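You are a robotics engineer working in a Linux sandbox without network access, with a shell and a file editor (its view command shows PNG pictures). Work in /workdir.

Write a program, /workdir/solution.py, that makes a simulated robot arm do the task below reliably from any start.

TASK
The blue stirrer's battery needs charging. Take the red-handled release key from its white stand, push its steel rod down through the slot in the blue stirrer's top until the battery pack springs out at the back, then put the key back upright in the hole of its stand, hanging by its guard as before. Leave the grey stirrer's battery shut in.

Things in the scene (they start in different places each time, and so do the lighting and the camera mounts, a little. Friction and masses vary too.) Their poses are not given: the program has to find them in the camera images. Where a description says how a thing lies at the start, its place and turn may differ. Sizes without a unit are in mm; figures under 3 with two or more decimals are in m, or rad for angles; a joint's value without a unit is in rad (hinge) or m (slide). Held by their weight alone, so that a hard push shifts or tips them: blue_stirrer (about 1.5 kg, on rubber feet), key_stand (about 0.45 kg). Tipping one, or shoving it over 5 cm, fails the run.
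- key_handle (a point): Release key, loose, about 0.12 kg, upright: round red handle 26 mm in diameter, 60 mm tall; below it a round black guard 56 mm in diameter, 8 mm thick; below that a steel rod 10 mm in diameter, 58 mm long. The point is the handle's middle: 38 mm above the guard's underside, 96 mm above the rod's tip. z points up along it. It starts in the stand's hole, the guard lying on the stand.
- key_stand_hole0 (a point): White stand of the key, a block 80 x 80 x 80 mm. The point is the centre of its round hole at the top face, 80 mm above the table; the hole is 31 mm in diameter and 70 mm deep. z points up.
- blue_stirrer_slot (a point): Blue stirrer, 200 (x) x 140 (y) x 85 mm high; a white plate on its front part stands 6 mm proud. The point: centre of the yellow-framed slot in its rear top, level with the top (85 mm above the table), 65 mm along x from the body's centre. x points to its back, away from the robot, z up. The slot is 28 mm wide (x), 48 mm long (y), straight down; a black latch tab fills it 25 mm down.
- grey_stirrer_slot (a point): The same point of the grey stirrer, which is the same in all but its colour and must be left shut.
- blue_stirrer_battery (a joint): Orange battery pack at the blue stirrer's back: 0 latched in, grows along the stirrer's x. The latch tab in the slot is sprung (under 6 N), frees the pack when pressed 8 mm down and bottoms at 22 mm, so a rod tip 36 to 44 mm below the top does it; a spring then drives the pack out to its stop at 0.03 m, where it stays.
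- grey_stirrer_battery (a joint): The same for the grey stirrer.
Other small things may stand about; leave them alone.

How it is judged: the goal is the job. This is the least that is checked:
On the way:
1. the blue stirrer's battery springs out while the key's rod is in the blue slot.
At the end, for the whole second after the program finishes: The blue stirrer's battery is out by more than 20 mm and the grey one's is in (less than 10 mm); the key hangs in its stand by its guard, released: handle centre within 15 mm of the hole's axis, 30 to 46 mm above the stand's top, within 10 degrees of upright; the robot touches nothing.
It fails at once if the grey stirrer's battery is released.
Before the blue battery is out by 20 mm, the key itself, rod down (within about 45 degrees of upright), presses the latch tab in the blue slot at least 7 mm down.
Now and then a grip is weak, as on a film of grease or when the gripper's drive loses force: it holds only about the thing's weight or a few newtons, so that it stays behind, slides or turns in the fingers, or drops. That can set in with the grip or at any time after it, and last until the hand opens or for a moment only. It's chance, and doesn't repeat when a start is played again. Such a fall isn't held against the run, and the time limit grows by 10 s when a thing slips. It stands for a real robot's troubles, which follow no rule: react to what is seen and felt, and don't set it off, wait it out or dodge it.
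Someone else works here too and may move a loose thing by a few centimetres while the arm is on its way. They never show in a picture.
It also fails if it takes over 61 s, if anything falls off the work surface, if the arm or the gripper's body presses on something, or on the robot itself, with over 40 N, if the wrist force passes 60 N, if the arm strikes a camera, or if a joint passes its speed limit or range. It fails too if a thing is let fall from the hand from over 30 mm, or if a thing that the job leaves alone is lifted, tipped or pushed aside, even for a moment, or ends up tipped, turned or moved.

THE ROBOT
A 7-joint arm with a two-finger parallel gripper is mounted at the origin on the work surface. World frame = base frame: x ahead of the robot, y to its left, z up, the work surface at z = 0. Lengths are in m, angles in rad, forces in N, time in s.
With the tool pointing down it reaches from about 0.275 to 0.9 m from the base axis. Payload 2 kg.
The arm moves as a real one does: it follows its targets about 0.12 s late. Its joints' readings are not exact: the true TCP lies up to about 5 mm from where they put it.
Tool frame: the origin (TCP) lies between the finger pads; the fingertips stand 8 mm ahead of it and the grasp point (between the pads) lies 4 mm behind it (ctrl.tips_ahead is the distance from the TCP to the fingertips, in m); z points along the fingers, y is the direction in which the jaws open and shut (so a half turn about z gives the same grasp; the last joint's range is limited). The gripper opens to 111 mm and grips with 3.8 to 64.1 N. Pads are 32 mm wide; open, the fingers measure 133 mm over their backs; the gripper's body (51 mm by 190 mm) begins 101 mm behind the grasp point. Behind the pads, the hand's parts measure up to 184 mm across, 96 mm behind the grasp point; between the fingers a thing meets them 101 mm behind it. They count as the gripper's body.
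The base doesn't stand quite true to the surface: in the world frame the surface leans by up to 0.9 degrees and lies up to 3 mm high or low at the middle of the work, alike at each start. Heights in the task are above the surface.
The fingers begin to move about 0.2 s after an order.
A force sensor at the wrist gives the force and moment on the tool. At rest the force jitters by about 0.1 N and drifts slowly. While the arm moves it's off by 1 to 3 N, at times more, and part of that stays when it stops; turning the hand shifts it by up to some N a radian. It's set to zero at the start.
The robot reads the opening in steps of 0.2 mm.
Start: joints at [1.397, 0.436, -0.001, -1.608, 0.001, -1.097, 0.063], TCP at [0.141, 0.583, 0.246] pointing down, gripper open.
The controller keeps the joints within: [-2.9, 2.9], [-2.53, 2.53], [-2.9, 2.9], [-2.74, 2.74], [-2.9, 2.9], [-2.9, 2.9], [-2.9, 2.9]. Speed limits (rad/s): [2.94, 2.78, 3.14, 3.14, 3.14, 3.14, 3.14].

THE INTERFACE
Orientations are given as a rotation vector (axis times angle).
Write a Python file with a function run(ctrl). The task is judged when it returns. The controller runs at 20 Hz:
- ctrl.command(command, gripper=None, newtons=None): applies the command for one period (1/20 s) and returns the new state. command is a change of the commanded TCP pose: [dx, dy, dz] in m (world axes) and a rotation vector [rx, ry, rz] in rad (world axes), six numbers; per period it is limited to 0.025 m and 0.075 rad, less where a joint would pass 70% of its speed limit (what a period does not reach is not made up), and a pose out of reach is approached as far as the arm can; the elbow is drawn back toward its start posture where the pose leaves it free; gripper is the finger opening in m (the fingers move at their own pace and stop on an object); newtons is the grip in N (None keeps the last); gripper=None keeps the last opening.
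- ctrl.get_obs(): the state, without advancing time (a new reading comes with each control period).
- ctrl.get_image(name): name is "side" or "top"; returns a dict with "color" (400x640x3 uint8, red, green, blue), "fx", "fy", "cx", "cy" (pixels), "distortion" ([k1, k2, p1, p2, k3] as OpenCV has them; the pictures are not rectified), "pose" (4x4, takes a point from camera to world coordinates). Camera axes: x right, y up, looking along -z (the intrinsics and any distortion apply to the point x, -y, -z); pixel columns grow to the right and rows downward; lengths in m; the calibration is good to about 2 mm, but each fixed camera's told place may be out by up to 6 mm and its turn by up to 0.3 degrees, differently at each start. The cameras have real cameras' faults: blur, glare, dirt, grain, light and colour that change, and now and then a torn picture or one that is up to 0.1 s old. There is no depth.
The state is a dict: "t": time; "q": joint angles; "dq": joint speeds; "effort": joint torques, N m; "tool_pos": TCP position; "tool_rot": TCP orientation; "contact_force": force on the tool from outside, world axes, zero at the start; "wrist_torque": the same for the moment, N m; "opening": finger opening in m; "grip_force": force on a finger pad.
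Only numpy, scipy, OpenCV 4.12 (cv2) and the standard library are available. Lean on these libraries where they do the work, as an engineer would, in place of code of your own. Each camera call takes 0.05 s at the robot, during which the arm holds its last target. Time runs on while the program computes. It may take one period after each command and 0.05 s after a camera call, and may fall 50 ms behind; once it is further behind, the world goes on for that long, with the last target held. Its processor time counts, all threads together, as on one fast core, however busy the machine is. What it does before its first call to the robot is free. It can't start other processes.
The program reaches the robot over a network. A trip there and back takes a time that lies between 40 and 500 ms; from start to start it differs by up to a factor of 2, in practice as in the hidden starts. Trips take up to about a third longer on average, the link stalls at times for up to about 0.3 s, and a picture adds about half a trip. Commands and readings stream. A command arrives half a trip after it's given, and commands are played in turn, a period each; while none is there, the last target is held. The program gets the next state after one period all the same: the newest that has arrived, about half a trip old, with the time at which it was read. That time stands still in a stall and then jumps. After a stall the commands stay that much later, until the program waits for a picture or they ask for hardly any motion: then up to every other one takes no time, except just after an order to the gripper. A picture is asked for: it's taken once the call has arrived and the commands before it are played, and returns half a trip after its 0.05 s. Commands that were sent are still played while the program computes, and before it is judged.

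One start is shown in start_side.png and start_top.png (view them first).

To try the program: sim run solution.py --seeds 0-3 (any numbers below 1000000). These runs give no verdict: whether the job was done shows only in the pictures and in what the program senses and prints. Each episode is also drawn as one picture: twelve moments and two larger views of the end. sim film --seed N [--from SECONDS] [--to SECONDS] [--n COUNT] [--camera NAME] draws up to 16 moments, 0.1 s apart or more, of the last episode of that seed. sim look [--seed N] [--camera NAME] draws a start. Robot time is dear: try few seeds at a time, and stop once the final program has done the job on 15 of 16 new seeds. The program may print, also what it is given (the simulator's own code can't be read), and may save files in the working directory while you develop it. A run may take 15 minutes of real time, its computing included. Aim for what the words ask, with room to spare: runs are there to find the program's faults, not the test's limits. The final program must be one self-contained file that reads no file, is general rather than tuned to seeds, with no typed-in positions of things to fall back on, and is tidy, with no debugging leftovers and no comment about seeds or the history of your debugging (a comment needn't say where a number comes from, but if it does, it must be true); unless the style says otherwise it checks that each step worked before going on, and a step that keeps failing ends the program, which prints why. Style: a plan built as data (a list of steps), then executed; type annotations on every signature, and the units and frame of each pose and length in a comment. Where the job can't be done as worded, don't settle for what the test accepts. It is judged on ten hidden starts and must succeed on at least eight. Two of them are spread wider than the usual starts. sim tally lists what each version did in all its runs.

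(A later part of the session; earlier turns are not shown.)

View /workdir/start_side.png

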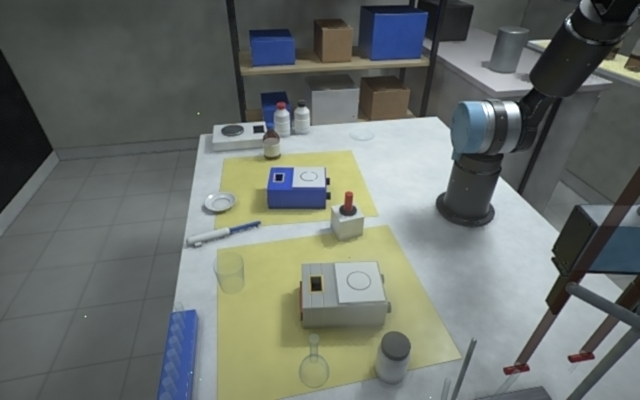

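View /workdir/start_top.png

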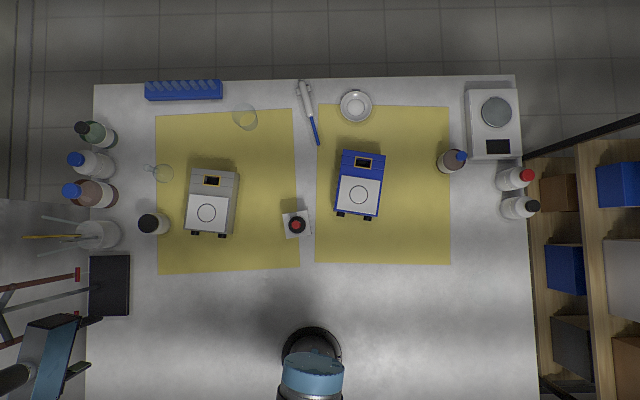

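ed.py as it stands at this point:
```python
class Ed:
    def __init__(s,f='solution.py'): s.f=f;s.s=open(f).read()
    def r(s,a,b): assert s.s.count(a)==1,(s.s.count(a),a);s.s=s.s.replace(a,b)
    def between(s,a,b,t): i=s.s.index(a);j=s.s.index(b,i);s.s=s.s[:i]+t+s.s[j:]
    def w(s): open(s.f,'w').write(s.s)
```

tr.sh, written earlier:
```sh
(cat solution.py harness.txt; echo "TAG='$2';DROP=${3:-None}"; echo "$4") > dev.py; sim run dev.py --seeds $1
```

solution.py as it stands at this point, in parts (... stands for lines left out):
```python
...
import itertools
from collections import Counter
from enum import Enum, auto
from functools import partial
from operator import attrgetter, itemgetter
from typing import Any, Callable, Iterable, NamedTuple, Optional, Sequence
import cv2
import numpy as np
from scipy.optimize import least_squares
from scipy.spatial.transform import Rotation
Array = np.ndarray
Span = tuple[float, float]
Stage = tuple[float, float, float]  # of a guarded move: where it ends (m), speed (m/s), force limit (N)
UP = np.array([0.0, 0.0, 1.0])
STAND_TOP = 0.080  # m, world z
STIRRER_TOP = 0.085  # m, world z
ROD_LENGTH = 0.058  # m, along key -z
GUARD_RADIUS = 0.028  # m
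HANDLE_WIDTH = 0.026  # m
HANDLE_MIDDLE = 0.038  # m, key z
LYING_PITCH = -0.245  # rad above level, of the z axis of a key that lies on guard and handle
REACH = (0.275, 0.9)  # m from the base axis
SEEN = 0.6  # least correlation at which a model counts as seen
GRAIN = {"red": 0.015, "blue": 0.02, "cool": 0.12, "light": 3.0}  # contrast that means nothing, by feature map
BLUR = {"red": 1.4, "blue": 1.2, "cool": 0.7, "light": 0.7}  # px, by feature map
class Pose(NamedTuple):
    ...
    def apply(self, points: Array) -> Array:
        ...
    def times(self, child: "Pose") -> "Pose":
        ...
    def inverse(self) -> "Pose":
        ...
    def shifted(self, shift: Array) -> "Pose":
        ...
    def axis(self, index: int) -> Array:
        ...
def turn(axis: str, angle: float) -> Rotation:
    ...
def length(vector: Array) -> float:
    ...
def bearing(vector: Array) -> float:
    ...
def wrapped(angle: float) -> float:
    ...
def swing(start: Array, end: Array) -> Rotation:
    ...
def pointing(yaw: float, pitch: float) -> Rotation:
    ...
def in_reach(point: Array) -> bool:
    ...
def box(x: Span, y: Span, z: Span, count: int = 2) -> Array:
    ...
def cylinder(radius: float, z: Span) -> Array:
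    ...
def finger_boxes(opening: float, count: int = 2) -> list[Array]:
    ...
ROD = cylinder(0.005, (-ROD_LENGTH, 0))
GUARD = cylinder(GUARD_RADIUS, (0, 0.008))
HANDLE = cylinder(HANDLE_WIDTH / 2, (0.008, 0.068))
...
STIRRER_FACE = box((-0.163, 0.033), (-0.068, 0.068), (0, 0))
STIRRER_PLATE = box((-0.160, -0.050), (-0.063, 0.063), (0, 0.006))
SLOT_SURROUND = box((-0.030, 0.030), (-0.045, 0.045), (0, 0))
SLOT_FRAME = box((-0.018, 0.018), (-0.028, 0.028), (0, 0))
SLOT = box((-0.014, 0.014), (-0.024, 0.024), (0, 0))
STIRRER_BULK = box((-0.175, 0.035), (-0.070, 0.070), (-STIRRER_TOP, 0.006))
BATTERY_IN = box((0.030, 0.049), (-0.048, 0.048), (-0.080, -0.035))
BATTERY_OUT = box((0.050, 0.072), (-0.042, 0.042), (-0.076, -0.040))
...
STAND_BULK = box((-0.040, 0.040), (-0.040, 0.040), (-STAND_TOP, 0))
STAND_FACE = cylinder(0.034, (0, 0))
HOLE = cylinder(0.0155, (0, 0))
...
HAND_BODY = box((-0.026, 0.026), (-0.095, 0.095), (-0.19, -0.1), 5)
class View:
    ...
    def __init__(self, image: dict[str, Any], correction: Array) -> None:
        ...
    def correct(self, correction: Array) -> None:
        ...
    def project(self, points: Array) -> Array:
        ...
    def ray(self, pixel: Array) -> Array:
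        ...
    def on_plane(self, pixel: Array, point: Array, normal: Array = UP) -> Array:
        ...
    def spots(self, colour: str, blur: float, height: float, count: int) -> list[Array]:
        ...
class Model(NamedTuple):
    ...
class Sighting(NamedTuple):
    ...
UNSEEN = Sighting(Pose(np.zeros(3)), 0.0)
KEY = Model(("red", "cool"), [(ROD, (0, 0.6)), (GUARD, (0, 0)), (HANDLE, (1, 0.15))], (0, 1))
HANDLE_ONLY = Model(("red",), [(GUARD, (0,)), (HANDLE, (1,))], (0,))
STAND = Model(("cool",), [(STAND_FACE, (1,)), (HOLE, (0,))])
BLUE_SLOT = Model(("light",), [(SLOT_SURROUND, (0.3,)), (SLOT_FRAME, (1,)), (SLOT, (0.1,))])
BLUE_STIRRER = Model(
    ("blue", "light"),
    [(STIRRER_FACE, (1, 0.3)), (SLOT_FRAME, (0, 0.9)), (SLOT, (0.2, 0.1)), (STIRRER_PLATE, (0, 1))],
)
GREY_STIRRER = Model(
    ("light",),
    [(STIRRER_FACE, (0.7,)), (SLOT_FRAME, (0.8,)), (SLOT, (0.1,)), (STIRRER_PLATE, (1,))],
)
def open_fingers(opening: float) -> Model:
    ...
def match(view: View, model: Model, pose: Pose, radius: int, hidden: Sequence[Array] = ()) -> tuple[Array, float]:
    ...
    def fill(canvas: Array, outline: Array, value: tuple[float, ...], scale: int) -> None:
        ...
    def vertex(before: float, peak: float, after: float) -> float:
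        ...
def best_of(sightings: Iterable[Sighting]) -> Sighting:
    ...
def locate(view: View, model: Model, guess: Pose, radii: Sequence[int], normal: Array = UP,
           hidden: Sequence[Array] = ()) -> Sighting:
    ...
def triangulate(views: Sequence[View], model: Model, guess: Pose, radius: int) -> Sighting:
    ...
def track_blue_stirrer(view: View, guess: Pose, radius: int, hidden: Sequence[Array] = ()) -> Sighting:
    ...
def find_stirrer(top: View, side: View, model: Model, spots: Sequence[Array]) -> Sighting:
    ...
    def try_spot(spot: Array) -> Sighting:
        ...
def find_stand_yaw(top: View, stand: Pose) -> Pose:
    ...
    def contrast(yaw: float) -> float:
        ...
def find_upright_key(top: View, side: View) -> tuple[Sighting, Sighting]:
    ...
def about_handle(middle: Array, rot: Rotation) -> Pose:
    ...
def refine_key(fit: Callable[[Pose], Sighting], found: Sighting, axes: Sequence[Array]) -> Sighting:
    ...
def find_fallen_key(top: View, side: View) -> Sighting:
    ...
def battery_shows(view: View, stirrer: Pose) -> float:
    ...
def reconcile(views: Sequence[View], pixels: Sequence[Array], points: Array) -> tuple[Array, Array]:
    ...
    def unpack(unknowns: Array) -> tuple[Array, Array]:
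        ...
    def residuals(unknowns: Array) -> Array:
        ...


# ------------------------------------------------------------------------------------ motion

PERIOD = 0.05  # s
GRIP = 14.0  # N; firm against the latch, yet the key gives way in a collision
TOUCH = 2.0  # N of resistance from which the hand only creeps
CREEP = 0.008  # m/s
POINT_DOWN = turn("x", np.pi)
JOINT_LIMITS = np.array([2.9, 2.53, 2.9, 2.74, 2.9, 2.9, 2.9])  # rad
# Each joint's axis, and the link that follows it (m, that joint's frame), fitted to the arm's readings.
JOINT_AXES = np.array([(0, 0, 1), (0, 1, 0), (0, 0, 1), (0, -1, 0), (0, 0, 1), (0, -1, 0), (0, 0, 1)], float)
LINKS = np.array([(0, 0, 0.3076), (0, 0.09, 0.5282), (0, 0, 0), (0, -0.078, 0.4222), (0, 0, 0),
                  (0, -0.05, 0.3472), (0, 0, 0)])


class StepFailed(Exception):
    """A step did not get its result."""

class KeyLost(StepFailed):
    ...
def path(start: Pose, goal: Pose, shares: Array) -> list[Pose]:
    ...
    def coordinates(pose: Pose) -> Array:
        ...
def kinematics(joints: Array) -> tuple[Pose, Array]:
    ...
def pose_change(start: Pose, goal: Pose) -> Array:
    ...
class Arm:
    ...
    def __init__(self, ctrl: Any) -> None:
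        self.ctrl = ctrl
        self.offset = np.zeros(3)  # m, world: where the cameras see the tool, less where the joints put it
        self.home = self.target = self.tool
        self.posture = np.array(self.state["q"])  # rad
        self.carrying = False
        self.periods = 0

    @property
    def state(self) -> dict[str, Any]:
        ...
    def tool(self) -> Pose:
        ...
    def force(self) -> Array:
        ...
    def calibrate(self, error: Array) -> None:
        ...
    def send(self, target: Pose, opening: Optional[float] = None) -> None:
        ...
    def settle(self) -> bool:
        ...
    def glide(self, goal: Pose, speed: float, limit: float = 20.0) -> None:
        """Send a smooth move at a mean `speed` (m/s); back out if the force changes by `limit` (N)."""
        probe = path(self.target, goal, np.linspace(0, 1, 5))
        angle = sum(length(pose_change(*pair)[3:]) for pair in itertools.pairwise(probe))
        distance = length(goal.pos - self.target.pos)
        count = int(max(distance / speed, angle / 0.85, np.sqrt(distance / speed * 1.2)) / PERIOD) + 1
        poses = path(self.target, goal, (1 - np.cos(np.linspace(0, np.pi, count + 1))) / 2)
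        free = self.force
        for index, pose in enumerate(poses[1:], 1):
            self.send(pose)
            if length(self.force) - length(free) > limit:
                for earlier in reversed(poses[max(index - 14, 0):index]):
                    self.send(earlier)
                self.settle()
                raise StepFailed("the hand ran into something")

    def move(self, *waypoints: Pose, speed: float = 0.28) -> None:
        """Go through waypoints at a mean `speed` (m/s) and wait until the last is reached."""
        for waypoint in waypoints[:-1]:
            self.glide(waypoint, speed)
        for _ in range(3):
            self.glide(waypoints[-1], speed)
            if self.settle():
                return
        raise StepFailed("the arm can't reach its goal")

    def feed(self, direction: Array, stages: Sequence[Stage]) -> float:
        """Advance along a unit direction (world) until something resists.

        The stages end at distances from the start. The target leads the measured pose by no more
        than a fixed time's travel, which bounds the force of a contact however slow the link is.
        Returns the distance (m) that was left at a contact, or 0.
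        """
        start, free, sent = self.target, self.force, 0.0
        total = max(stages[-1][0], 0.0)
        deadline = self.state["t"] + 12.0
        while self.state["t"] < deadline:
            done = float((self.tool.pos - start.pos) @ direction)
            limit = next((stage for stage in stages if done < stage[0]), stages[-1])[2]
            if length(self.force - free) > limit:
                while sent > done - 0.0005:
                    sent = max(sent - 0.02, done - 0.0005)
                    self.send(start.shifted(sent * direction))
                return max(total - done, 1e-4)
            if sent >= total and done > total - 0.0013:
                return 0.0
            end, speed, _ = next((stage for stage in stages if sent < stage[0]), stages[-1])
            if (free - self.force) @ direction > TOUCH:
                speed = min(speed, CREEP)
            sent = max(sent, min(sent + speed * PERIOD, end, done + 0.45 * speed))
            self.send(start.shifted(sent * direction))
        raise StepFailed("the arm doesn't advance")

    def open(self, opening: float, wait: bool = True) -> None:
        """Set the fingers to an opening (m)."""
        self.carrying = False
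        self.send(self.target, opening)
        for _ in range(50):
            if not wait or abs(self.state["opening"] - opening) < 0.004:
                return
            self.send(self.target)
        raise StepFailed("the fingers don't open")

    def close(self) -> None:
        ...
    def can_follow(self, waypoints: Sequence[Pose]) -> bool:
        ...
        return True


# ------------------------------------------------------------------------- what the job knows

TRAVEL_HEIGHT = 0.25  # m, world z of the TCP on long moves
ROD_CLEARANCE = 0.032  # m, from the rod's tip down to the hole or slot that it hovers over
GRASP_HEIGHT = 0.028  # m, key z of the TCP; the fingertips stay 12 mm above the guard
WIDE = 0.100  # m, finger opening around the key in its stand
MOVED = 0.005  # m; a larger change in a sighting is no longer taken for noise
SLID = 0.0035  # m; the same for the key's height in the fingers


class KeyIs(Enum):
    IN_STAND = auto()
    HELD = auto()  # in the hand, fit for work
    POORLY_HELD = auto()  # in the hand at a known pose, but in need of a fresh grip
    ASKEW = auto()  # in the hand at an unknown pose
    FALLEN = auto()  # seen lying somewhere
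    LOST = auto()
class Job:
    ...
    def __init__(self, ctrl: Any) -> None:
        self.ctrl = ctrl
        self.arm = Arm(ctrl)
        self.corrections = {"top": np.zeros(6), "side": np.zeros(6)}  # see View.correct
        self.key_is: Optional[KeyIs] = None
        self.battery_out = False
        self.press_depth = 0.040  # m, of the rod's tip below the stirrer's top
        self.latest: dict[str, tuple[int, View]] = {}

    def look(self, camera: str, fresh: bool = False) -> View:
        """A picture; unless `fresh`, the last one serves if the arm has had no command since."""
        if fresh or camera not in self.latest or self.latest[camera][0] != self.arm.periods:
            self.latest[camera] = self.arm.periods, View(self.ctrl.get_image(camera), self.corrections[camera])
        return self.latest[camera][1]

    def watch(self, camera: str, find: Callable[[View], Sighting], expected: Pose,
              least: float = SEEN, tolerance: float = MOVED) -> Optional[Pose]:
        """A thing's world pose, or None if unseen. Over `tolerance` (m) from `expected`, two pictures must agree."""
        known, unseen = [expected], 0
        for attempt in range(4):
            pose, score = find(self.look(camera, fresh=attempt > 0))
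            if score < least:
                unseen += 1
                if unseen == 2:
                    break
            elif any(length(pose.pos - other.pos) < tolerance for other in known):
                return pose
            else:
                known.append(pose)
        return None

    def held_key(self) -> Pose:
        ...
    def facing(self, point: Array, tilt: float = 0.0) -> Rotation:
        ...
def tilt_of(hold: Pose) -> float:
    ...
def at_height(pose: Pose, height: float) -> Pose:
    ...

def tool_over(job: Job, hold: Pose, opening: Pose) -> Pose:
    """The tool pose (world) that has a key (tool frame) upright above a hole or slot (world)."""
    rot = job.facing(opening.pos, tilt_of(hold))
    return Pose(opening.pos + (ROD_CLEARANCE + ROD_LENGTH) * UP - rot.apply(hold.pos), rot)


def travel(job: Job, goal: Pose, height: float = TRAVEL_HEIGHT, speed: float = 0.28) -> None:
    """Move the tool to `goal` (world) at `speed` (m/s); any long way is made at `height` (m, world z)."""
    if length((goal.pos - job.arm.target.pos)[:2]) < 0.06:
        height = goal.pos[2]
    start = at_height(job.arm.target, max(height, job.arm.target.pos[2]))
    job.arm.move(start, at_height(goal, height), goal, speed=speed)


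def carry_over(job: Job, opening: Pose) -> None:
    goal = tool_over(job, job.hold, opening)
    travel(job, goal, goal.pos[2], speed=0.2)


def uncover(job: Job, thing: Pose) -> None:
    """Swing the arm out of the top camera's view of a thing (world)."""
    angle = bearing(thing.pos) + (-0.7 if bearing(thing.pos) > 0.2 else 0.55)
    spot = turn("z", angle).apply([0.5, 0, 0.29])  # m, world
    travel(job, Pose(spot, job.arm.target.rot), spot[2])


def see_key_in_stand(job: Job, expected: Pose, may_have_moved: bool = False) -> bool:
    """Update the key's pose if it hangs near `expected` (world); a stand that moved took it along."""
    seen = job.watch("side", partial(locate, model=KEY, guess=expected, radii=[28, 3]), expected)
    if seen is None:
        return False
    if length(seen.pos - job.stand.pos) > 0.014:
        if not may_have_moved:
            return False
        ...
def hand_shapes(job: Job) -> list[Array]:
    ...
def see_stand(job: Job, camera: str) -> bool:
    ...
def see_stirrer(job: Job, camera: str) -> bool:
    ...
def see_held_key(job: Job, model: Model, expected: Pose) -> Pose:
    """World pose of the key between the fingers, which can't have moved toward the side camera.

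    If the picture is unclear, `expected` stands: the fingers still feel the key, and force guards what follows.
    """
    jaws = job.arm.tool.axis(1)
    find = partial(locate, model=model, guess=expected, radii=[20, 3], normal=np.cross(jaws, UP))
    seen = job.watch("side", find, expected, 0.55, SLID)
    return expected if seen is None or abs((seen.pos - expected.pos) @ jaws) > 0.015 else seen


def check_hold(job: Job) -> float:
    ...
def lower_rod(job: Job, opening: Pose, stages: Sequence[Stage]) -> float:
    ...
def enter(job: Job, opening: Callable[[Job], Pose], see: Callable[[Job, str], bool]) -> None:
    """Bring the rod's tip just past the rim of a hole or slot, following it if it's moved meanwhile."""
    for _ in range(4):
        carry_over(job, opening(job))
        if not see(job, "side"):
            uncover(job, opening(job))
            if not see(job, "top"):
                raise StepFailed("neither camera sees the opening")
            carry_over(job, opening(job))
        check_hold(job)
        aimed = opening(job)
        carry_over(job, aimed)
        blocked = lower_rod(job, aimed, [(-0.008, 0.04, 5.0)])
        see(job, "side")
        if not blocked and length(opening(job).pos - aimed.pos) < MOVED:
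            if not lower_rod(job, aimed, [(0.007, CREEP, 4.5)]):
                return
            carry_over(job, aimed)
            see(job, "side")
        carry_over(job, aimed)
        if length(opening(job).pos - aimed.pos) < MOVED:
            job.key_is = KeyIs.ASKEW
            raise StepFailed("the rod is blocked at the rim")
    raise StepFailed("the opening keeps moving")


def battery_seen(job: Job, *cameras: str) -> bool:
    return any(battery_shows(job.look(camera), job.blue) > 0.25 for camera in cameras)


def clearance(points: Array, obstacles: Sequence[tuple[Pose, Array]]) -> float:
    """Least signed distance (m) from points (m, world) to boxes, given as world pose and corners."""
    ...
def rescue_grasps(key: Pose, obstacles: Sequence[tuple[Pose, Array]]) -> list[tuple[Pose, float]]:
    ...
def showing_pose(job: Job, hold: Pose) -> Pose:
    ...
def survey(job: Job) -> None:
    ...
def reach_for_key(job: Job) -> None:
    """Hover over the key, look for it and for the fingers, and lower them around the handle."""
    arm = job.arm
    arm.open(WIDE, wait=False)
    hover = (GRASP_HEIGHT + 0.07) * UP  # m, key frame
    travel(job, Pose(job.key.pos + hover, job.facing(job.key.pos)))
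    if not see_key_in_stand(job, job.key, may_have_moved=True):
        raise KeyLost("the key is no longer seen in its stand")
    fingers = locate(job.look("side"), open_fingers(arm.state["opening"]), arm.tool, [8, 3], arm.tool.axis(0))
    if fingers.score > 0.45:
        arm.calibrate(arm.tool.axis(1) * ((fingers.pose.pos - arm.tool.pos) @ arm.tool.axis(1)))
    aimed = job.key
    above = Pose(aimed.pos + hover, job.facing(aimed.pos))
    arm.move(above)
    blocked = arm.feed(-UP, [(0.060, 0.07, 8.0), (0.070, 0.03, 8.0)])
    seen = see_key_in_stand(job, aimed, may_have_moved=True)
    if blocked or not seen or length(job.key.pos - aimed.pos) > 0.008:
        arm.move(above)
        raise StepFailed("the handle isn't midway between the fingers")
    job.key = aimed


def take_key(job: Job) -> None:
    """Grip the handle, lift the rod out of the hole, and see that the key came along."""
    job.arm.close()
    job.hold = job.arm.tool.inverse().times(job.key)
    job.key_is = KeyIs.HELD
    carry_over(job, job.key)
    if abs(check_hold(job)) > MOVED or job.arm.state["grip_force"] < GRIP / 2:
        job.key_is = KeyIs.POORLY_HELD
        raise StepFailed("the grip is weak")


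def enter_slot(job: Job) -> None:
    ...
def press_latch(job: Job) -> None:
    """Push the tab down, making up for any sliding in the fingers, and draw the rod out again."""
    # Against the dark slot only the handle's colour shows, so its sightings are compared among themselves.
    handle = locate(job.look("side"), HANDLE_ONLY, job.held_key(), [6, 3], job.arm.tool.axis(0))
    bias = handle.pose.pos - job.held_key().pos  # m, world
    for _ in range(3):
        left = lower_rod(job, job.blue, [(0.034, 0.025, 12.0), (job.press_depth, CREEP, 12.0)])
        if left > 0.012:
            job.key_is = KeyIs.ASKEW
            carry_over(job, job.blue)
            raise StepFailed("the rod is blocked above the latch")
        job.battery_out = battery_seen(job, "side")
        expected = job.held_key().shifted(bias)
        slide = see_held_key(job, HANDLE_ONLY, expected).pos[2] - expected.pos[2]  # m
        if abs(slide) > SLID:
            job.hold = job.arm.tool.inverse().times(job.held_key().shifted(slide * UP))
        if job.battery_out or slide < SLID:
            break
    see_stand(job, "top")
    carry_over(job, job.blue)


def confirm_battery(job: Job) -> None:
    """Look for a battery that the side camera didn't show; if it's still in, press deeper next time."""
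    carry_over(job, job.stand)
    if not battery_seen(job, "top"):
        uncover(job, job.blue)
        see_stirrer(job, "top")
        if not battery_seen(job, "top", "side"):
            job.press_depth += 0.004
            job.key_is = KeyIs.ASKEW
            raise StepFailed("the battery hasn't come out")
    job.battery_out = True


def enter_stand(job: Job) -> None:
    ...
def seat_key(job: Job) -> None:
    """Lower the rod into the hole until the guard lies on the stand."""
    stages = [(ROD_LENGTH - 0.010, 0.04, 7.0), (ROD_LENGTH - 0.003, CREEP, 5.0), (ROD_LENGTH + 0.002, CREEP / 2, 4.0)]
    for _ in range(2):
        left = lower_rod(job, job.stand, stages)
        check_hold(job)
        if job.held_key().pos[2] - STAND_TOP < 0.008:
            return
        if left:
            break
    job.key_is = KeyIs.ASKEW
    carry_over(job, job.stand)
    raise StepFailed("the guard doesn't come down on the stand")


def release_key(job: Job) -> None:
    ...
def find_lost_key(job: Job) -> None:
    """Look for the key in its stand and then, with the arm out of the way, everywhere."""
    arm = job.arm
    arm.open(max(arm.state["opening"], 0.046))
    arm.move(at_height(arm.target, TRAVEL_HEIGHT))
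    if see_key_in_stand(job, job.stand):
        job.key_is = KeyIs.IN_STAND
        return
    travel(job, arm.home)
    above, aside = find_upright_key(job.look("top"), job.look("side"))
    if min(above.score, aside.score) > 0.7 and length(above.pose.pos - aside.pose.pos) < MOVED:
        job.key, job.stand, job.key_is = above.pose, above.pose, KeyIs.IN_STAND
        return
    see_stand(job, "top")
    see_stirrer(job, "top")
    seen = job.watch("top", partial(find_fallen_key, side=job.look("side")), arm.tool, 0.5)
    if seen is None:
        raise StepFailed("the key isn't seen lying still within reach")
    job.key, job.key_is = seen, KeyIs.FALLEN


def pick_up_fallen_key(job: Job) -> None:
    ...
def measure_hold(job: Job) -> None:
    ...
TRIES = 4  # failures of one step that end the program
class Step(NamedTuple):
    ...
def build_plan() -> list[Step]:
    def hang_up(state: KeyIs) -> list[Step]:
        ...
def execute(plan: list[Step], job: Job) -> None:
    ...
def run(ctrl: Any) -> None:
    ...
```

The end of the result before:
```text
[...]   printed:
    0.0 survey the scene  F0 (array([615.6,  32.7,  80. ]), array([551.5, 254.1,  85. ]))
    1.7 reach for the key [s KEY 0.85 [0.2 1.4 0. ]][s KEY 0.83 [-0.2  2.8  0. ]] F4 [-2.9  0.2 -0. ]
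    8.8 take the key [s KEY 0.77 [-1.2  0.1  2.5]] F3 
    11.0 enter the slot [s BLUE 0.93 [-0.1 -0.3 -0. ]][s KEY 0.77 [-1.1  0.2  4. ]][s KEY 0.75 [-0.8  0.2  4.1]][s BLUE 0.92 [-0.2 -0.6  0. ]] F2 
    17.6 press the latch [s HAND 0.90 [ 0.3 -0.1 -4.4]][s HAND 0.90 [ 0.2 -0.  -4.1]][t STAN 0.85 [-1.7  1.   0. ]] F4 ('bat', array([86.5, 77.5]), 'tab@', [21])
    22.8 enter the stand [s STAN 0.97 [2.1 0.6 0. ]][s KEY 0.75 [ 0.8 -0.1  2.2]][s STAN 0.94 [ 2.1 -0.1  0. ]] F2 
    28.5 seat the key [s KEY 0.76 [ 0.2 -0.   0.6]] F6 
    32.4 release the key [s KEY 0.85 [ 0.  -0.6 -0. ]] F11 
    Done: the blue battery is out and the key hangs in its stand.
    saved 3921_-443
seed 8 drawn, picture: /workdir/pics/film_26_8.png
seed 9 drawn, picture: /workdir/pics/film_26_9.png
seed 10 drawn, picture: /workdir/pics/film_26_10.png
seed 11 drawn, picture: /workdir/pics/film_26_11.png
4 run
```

```bash
cd /workdir; python3 - <<'E'
from ed import Ed
e=Ed()
e.between('    def glide','        free = self.force\n        for index','''    def glide(self, goal: Pose, speed: float = FREE_SPEED, limit: float = 20.0) -> None:
        """Send a smooth move of up to `speed` (m/s); back out if the force grows by `limit` (N)."""
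        probe = path(self.target, goal, np.linspace(0, 1, 5))
        angle = sum(length(pose_change(*pair)[3:]) for pair in itertools.pairwise(probe))
        cruise = max(length(goal.pos - self.target.pos) / speed, angle / TURN_SPEED)  # s
        if cruise < 1e-4:
            return
        ramp = min(RAMP, np.sqrt(cruise * RAMP))  # s
        pace = np.convolve(*(np.ones(int(time / PERIOD) + 1) for time in (max(cruise, ramp), ramp)))
        poses = path(self.target, goal, np.r_[0, pace.cumsum() / pace.sum()])
''')
e.r('''speed: float = 0.28) -> None:
        """Go through waypoints at a mean''','''speed: float = FREE_SPEED) -> None:
        """Go through waypoints at up to''')
e.r('speed: float = 0.28','speed: float = FREE_SPEED')
e.r('CREEP = 0.008  # m/s\n','CREEP = 0.008  # m/s\nFREE_SPEED = 0.42  # m/s\nCARRY_SPEED = 0.28  # m/s\nTURN_SPEED = 1.2  # rad/s\nRAMP = 0.3  # s to reach full speed\n')
e.r('''        self.periods = 0
''','''        self.periods = 0
        self.resisted = 0.0  # m, the final stretch of the last feed over which something pushed back
''')
e.r('start, free, sent = self.target, self.force, 0.0','start, free, sent, unresisted = self.target, self.force, 0.0, 0.0')
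e.r('''            limit = next((stage''','''            resistance = (free - self.force) @ direction  # N
            if resistance < TOUCH / 2:
                unresisted = done
            self.resisted = done - unresisted
            limit = next((stage''')
e.r('if (free - self.force) @ direction > TOUCH','if resistance > TOUCH')
e.r('if not wait or abs(self.state["opening"] - opening) < 0.004:','if not wait or self.state["opening"] > HANDLE_WIDTH + 0.015:')
e.r('"""Set the fingers to an opening (m)."""','"""Set the fingers to an opening (m), and perhaps wait until they\'re clear of the handle."""')
e.r('SLID = 0.0035  # m; the same for the key\'s height in the fingers\n','TAB_DEPTH = 0.025  # m below the stirrer\'s top\n')
e.r(', 0.55, SLID)',', 0.55)');e.s=e.s.replace('SLID','MOVED')
e.r('''expected: Pose,
              least: float = SEEN, tolerance: float = MOVED) -> Optional[Pose]:
        """A thing's world pose, or None if unseen. Over `tolerance` (m) from `expected`, two pictures must agree."""''','''expected: Pose,
              least: float = SEEN) -> Optional[Pose]:
        """A thing's world pose, or None if unseen. If it isn't at `expected`, two pictures must agree."""''')
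e.r('< tolerance','< MOVED')
e.between('def carry_over','def uncover','''def carry_over(job: Job, opening: Pose, gap: float = ROD_CLEARANCE) -> None:
    """Carry the key upright until its tip is `gap` (m) above a hole or slot (world)."""
    high = tool_over(job, job.hold, opening)
    goal = high.shifted((gap - ROD_CLEARANCE) * UP)
    if length((goal.pos - job.arm.target.pos)[:2]) < 0.03:
        high = goal
    start = at_height(job.arm.target, max(high.pos[2], job.arm.target.pos[2]))
    job.arm.move(start, high, goal, speed=CARRY_SPEED)


''')
e.between('''    for _ in range(4):
        carry_over(job, opening(job))''','def battery_seen','''    for _ in range(4):
        carry_over(job, opening(job), LAST_LOOK)
        if not see(job, "side"):
            uncover(job, opening(job))
            if not see(job, "top"):
                raise StepFailed("neither camera sees the opening")
            carry_over(job, opening(job), LAST_LOOK)
        check_hold(job)
        aimed = opening(job)
        if length(job.held_key().apply(-(ROD_LENGTH + LAST_LOOK) * UP) - aimed.pos) > 0.002:
            carry_over(job, aimed, LAST_LOOK)
        if not lower_rod(job, aimed, [(-0.007, 0.02, 4.5), (0.006, CREEP, 4.5)]):
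            return
        carry_over(job, aimed)
        see(job, "side")
        if length(opening(job).pos - aimed.pos) < MOVED:
            job.key_is = KeyIs.ASKEW
            raise StepFailed("the rod is blocked at the rim")
    raise StepFailed("the opening keeps moving")


''')
e.r('GRASP_HEIGHT = 0.028','LAST_LOOK = 0.010  # m, the same for the last look before the rod goes in\nGRASP_HEIGHT = 0.028')
e.r('if abs(check_hold(job)) > MOVED or','if abs(check_hold(job)) > 0.008 or')
e.r("self.press_depth = 0.040  # m, of the rod's tip below the stirrer's top","self.stroke = 0.015  # m, how far down to press the tab")
e.between('''    for _ in range(3):
        left = lower_rod(job, job.blue''','''        job.battery_out = battery_seen''','''    if lower_rod(job, job.blue, [(TAB_DEPTH + 0.008, 0.025, 12.0)]):
        job.key_is = KeyIs.ASKEW
        carry_over(job, job.blue)
        raise StepFailed("the rod is blocked in the slot")
    felt = float(np.clip(0.007 - job.arm.resisted, -0.003, 0.003))  # m, by which the tab lies deeper than thought
    for _ in range(3):
        lower_rod(job, job.blue, [(TAB_DEPTH + felt + job.stroke, CREEP, 8.0)])
''')
e.r('job.press_depth += 0.004','job.stroke += 0.004')
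e.r('''    see_stand(job, "top")
    carry_over(job, job.blue)
''','''    see_stand(job, "top")
    job.arm.glide(at_height(job.arm.target, tool_over(job, job.hold, job.blue).pos[2]), CARRY_SPEED)
''')
e.r('''        left = lower_rod(job, job.stand, stages)
''','''        left = lower_rod(job, job.stand, stages)
        if 0 < left < 0.008:
            return
''')
e.r('[(0.060, 0.07, 8.0), (0.070, 0.03, 8.0)]','[(0.064, 0.09, 8.0), (0.070, 0.04, 8.0)]')
e.w()
e=Ed('harness.txt');e.r(">1.4][:1])",">1.4][:1],'to',round(143-1e3*min([1]+[l[2] for l in _log[n:] if l[2]])))");e.w()
E
bash tr.sh 12-15 c "('enter the slot',6)"
```

```text
seed 12: stopped at 61.00 s: out of time (61.0 s, 3.11 s of it while the program computed)
  peaks (forces smoothed over 0.04 s; joint_speed as a share of its limit): {'wrist_N': 13.19, 'joint_speed': 0.51}
  printed:
    0.0 survey the scene  F0 (array([617.6,  77.3,  80. ]), array([ 611.1, -211. ,   85. ]))
    1.8 reach for the key [s KEY 0.57 [-0.1  1.6  0. ]][s KEY 0.58 [-0.1  1.4  0. ]] F4 [0. 0. 0.]
    6.0 s: 'reach for the key' failed: the key is no longer seen in its stand.
    6.0 find the lost key [s KEY 0.59 [-0.2  0.6  0. ]][s KEY 0.58 [-0.2  0.7  0. ]][t STAN 0.51 [-7.5 10.2  0. ]][t STAN 0.50 [-9.4  8.1  0. ]][t BLUE 0.93 [-0.2  0.4  0. ]][t fall 0.76 [617.9  75.2  79.4]][t fall 0.76 [617.9  75.1  79.5]] F3 
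    12.8 pick up the fallen key  F2 (array([ 0.1, -0.1, 33.7]), 0.0, array([0. , 0.1, 1. ]), array([ 0.3,  0.6, -0.1, -1.7, -0.1, -0.9,  1.8]))
    22.5 measure the key in the hand [t STAN 0.56 [-52.   14.2   0. ]][t STAN 0.56 [-51.9  13.9   0. ]] F3 (array([14.7, -0.5, 39.1]), 0.2, array([0. , 0.1, 1. ]), array([-0.7,  0.6,  0.6, -1.6,  0.5, -1.2, -2. ]))
    27.7 enter the slot  F2 
    28.9 s: 'enter the slot' failed: the key slipped out of the fingers.
    28.9 find the lost key [s KEY 0.38 [74.4 -3.1  0. ]][s KEY 0.38 [74.7 -2.6  0. ]][t STAN 0.89 [ 0.8 -1.4  0. ]][t BLUE 0.93 [-0.3  0.1  0. ]][t fall 0.80 [673.9 -14.6  27.2]][t fall 0.80 [673.7 -14.6  27.2]] F5 
    37.1 pick up the fallen key  F14 (array([36.8, -0.2, 12.8]), -1.4, array([ 0.6, -0.8, -0.2]), array([-0.3,  1. ,  0.3, -1.2,  0.1, -1.3, -2.3]))
    45.9 measure the key in the hand [t STAN 0.72 [-2.3  3.7  0. ]][t STAN 0.71 [-2.3  3.7  0. ]] F3 (array([23.3, -0.9, 15.8]), -1.4, array([ 0.6, -0.8, -0.2]), array([-0.7,  0.9,  0.3, -1.5,  1. , -1.6,  0.8]))
    51.9 enter the stand [s STAN 0.81 [ 0.8 -4.   0. ]][s KEY 0.67 [-1.3  0.1  2.4]] F2 
    55.5 seat the key  F4 
    58.6 release the key [s KEY 0.68 [-0.5  1.2 -0. ]] F6 
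    60.5 reach for the key  F1 [0. 0. 0.]
    saved 4049_-295
seed 13: ran (82.13 s, 1.94 s of it while the program computed)
  peaks (forces smoothed over 0.04 s; joint_speed as a share of its limit): {'wrist_N': 17.18, 'joint_speed': 0.51}; upsets: ['blue_stirrer was moved 32 mm at 4.5 s']
  printed:
    0.0 survey the scene  F0 (array([478.2,  16.1,  80. ]), array([ 479.9, -198.4,   85. ]))
    1.7 reach for the key [s KEY 0.87 [-0.4 -0.5  0. ]][s KEY 0.82 [ 0.2 -0.2  0. ]] F2 [-1.4  0.3 -0. ]
    7.0 take the key  F3 
    8.6 s: 'take the key' failed: the key slipped out of the fingers.
    8.6 find the lost key [s KEY 0.88 [-2.2 -0.5  0. ]] F2 
    10.2 reach for the key [s KEY 0.87 [-0.3  0.   0. ]][s KEY 0.82 [ 0.1 -0.3  0. ]] F2 [-1.5  0.3 -0. ]
    13.2 take the key  F5 
    14.7 s: 'take the key' failed: the key slipped out of the fingers.
    14.7 find the lost key [s KEY 0.89 [-4.4  0.2  0. ]] F2 
    16.6 reach for the key [s KEY 0.87 [-0.2 -0.1  0. ]][s KEY 0.82 [0.2 0.  0. ]] F2 [-1.3  0.3 -0. ]
    19.6 take the key [s KEY 0.80 [-1.1  0.2 -1.6]] F5 
    21.9 enter the slot  F2 
    23.0 s: 'enter the slot' failed: the key slipped out of the fingers.
    23.0 find the lost key [s KEY 0.41 [ 40.1 -51.4   0. ]][s KEY 0.41 [ 40.  -51.6   0. ]][t STAN 0.95 [-0.4 -1.1  0. ]][t BLUE 0.92 [-17.3 -27.2   0. ]][t BLUE 0.92 [-17.2 -27.1   0. ]][t fall 0.79 [487.3 -82.5  27.2]][t fall 0.80 [486.7 -82.5  27.2]] F4 
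    30.7 pick up the fallen key  F3 (array([33.8,  2.2, 10.5]), -1.4, array([ 0.3, -0.9, -0.2]), array([-0.4,  0.8,  0.1, -1.6,  0.1, -1.1, -2.2]))
    40.4 measure the key in the hand [t STAN 0.84 [0.  2.4 0. ]] F3 (array([25.6, -2.4, 12.8]), -1.42, array([ 0.3, -0.9, -0.2]), array([-0.8,  0.8,  0.1, -1.8,  1. , -1.7,  0.5]))
    45.7 enter the stand [s STAN 0.73 [ 0.5 -2.2  0. ]][s KEY 0.82 [ 0.1 -0.  -1.4]] F2 
    49.2 seat the key  F5 
    52.8 release the key [s KEY 0.89 [-1.5  0.7 -0. ]] F7 
    55.0 reach for the key [s KEY 0.87 [ 0. -0.  0.]][s KEY 0.81 [ 0.3 -0.2  0. ]] F2 [-1.5  0.3 -0. ]
    60.6 take the key [s KEY 0.81 [-0.5  0.1 -1.3]] F3 
    62.8 enter the slot [s BLUE 0.91 [ 0.  -1.6  0. ]][s KEY 0.82 [ 1.9 -0.3 -3.3]] F2 
    67.5 press the latch [s HAND 0.96 [-0.5  0.1 -0.8]][t STAN 0.95 [ 0.1 -2.2  0. ]] F3 ('bat', array([ 2.2, 72.2]), 'tab@', [25], 'to', 38)
    71.3 enter the stand [s STAN 0.90 [-0.1 -0.8  0. ]][s KEY 0.82 [-1.7  0.4 -2.7]] F2 
    75.8 seat the key  F8 
    79.0 release the key [s KEY 0.88 [-0.8  0.3 -0. ]] F18 
    Done: the blue battery is out and the key hangs in its stand.
    saved 4195_-390
seed 14: ran (21.07 s, 2.52 s of it while the program computed)
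  peaks (forces smoothed over 0.04 s; joint_speed as a share of its limit): {'wrist_N': 2.97, 'joint_speed': 0.35}
  printed:
    0.0 survey the scene  F0 (array([555.3, -34.4,  80. ]), array([ 659.2, -166.9,   85. ]))
    1.8 reach for the key [s KEY 0.83 [0.1 1.  0. ]][s KEY 0.83 [0.8 2.1 0. ]] F3 [-2.   0.2 -0. ]
    7.6 take the key [s KEY 0.77 [ 0.  -0.  -3.3]] F4 
    9.9 enter the slot  F3 
    11.0 s: 'enter the slot' failed: the key slipped out of the fingers.
    11.0 find the lost key [s KEY 0.32 [74.5 34.9  0. ]][s KEY 0.31 [74.4 35.   0. ]][t STAN 0.92 [-2.7 -0.3  0. ]][t BLUE 0.86 [-0.3  0.4  0. ]][t fall 0.81 [ 700.1 -134.4   27.2]][t fall 0.80 [ 698.6 -134.3   27.2]] F3 
    18.3 pick up the fallen key  F0 (array([ 0.2,  0.1, 26.3]), -0.0, array([-0.3, -0.9, -0.2]), array([ 1.3,  0.4,  0.2, -1.6, -0.1, -1.1,  0.1]))
    18.6 s: 'pick up the fallen key' failed: the key lies where the hand can't get at it.
    18.6 pick up the fallen key  F0 (array([ 0.2,  0.1, 26.3]), -0.0, array([-0.3, -0.9, -0.2]), array([ 1.3,  0.4,  0.2, -1.6, -0.1, -1.1,  0.1]))
    19.0 s: 'pick up the fallen key' failed: the key lies where the hand can't get at it.
    19.0 pick up the fallen key  F0 (array([ 0.2,  0.1, 26.3]), -0.0, array([-0.3, -0.9, -0.2]), array([ 1.3,  0.4,  0.2, -1.6, -0.1, -1.1,  0.1]))
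    19.3 s: 'pick up the fallen key' failed: the key lies where the hand can't get at it.
    19.3 pick up the fallen key  F0 (array([ 0.2,  0.1, 26.3]), -0.0, array([-0.3, -0.9, -0.2]), array([ 1.3,  0.4,  0.2, -1.6, -0.1, -1.1,  0.1]))
    Stopped: 'pick up the fallen key' failed 4 times: the key lies where the hand can't get at it.
    saved 4164_-366
seed 15: ran (5.99 s, 2.08 s of it while the program computed)
  peaks (forces smoothed over 0.04 s; joint_speed as a share of its limit): {'wrist_N': 0.02, 'joint_speed': 0.0}
  printed:
    0.0 survey the scene  F0 
    1.1 s: 'survey the scene' failed: the cameras don't both see the key.
    1.1 survey the scene  F0 
    2.2 s: 'survey the scene' failed: the cameras don't both see the key.
    2.2 survey the scene  F0 
    3.4 s: 'survey the scene' failed: the cameras don't both see the key.
    3.4 survey the scene  F0 
    Stopped: 'survey the scene' failed 4 times: the cameras don't both see the key.
    saved 3926_-322
seed 12 drawn, picture: /workdir/pics/film_30_12.png
seed 13 drawn, picture: /workdir/pics/film_30_13.png
seed 14 drawn, picture: /workdir/pics/film_30_14.png
4 run
```

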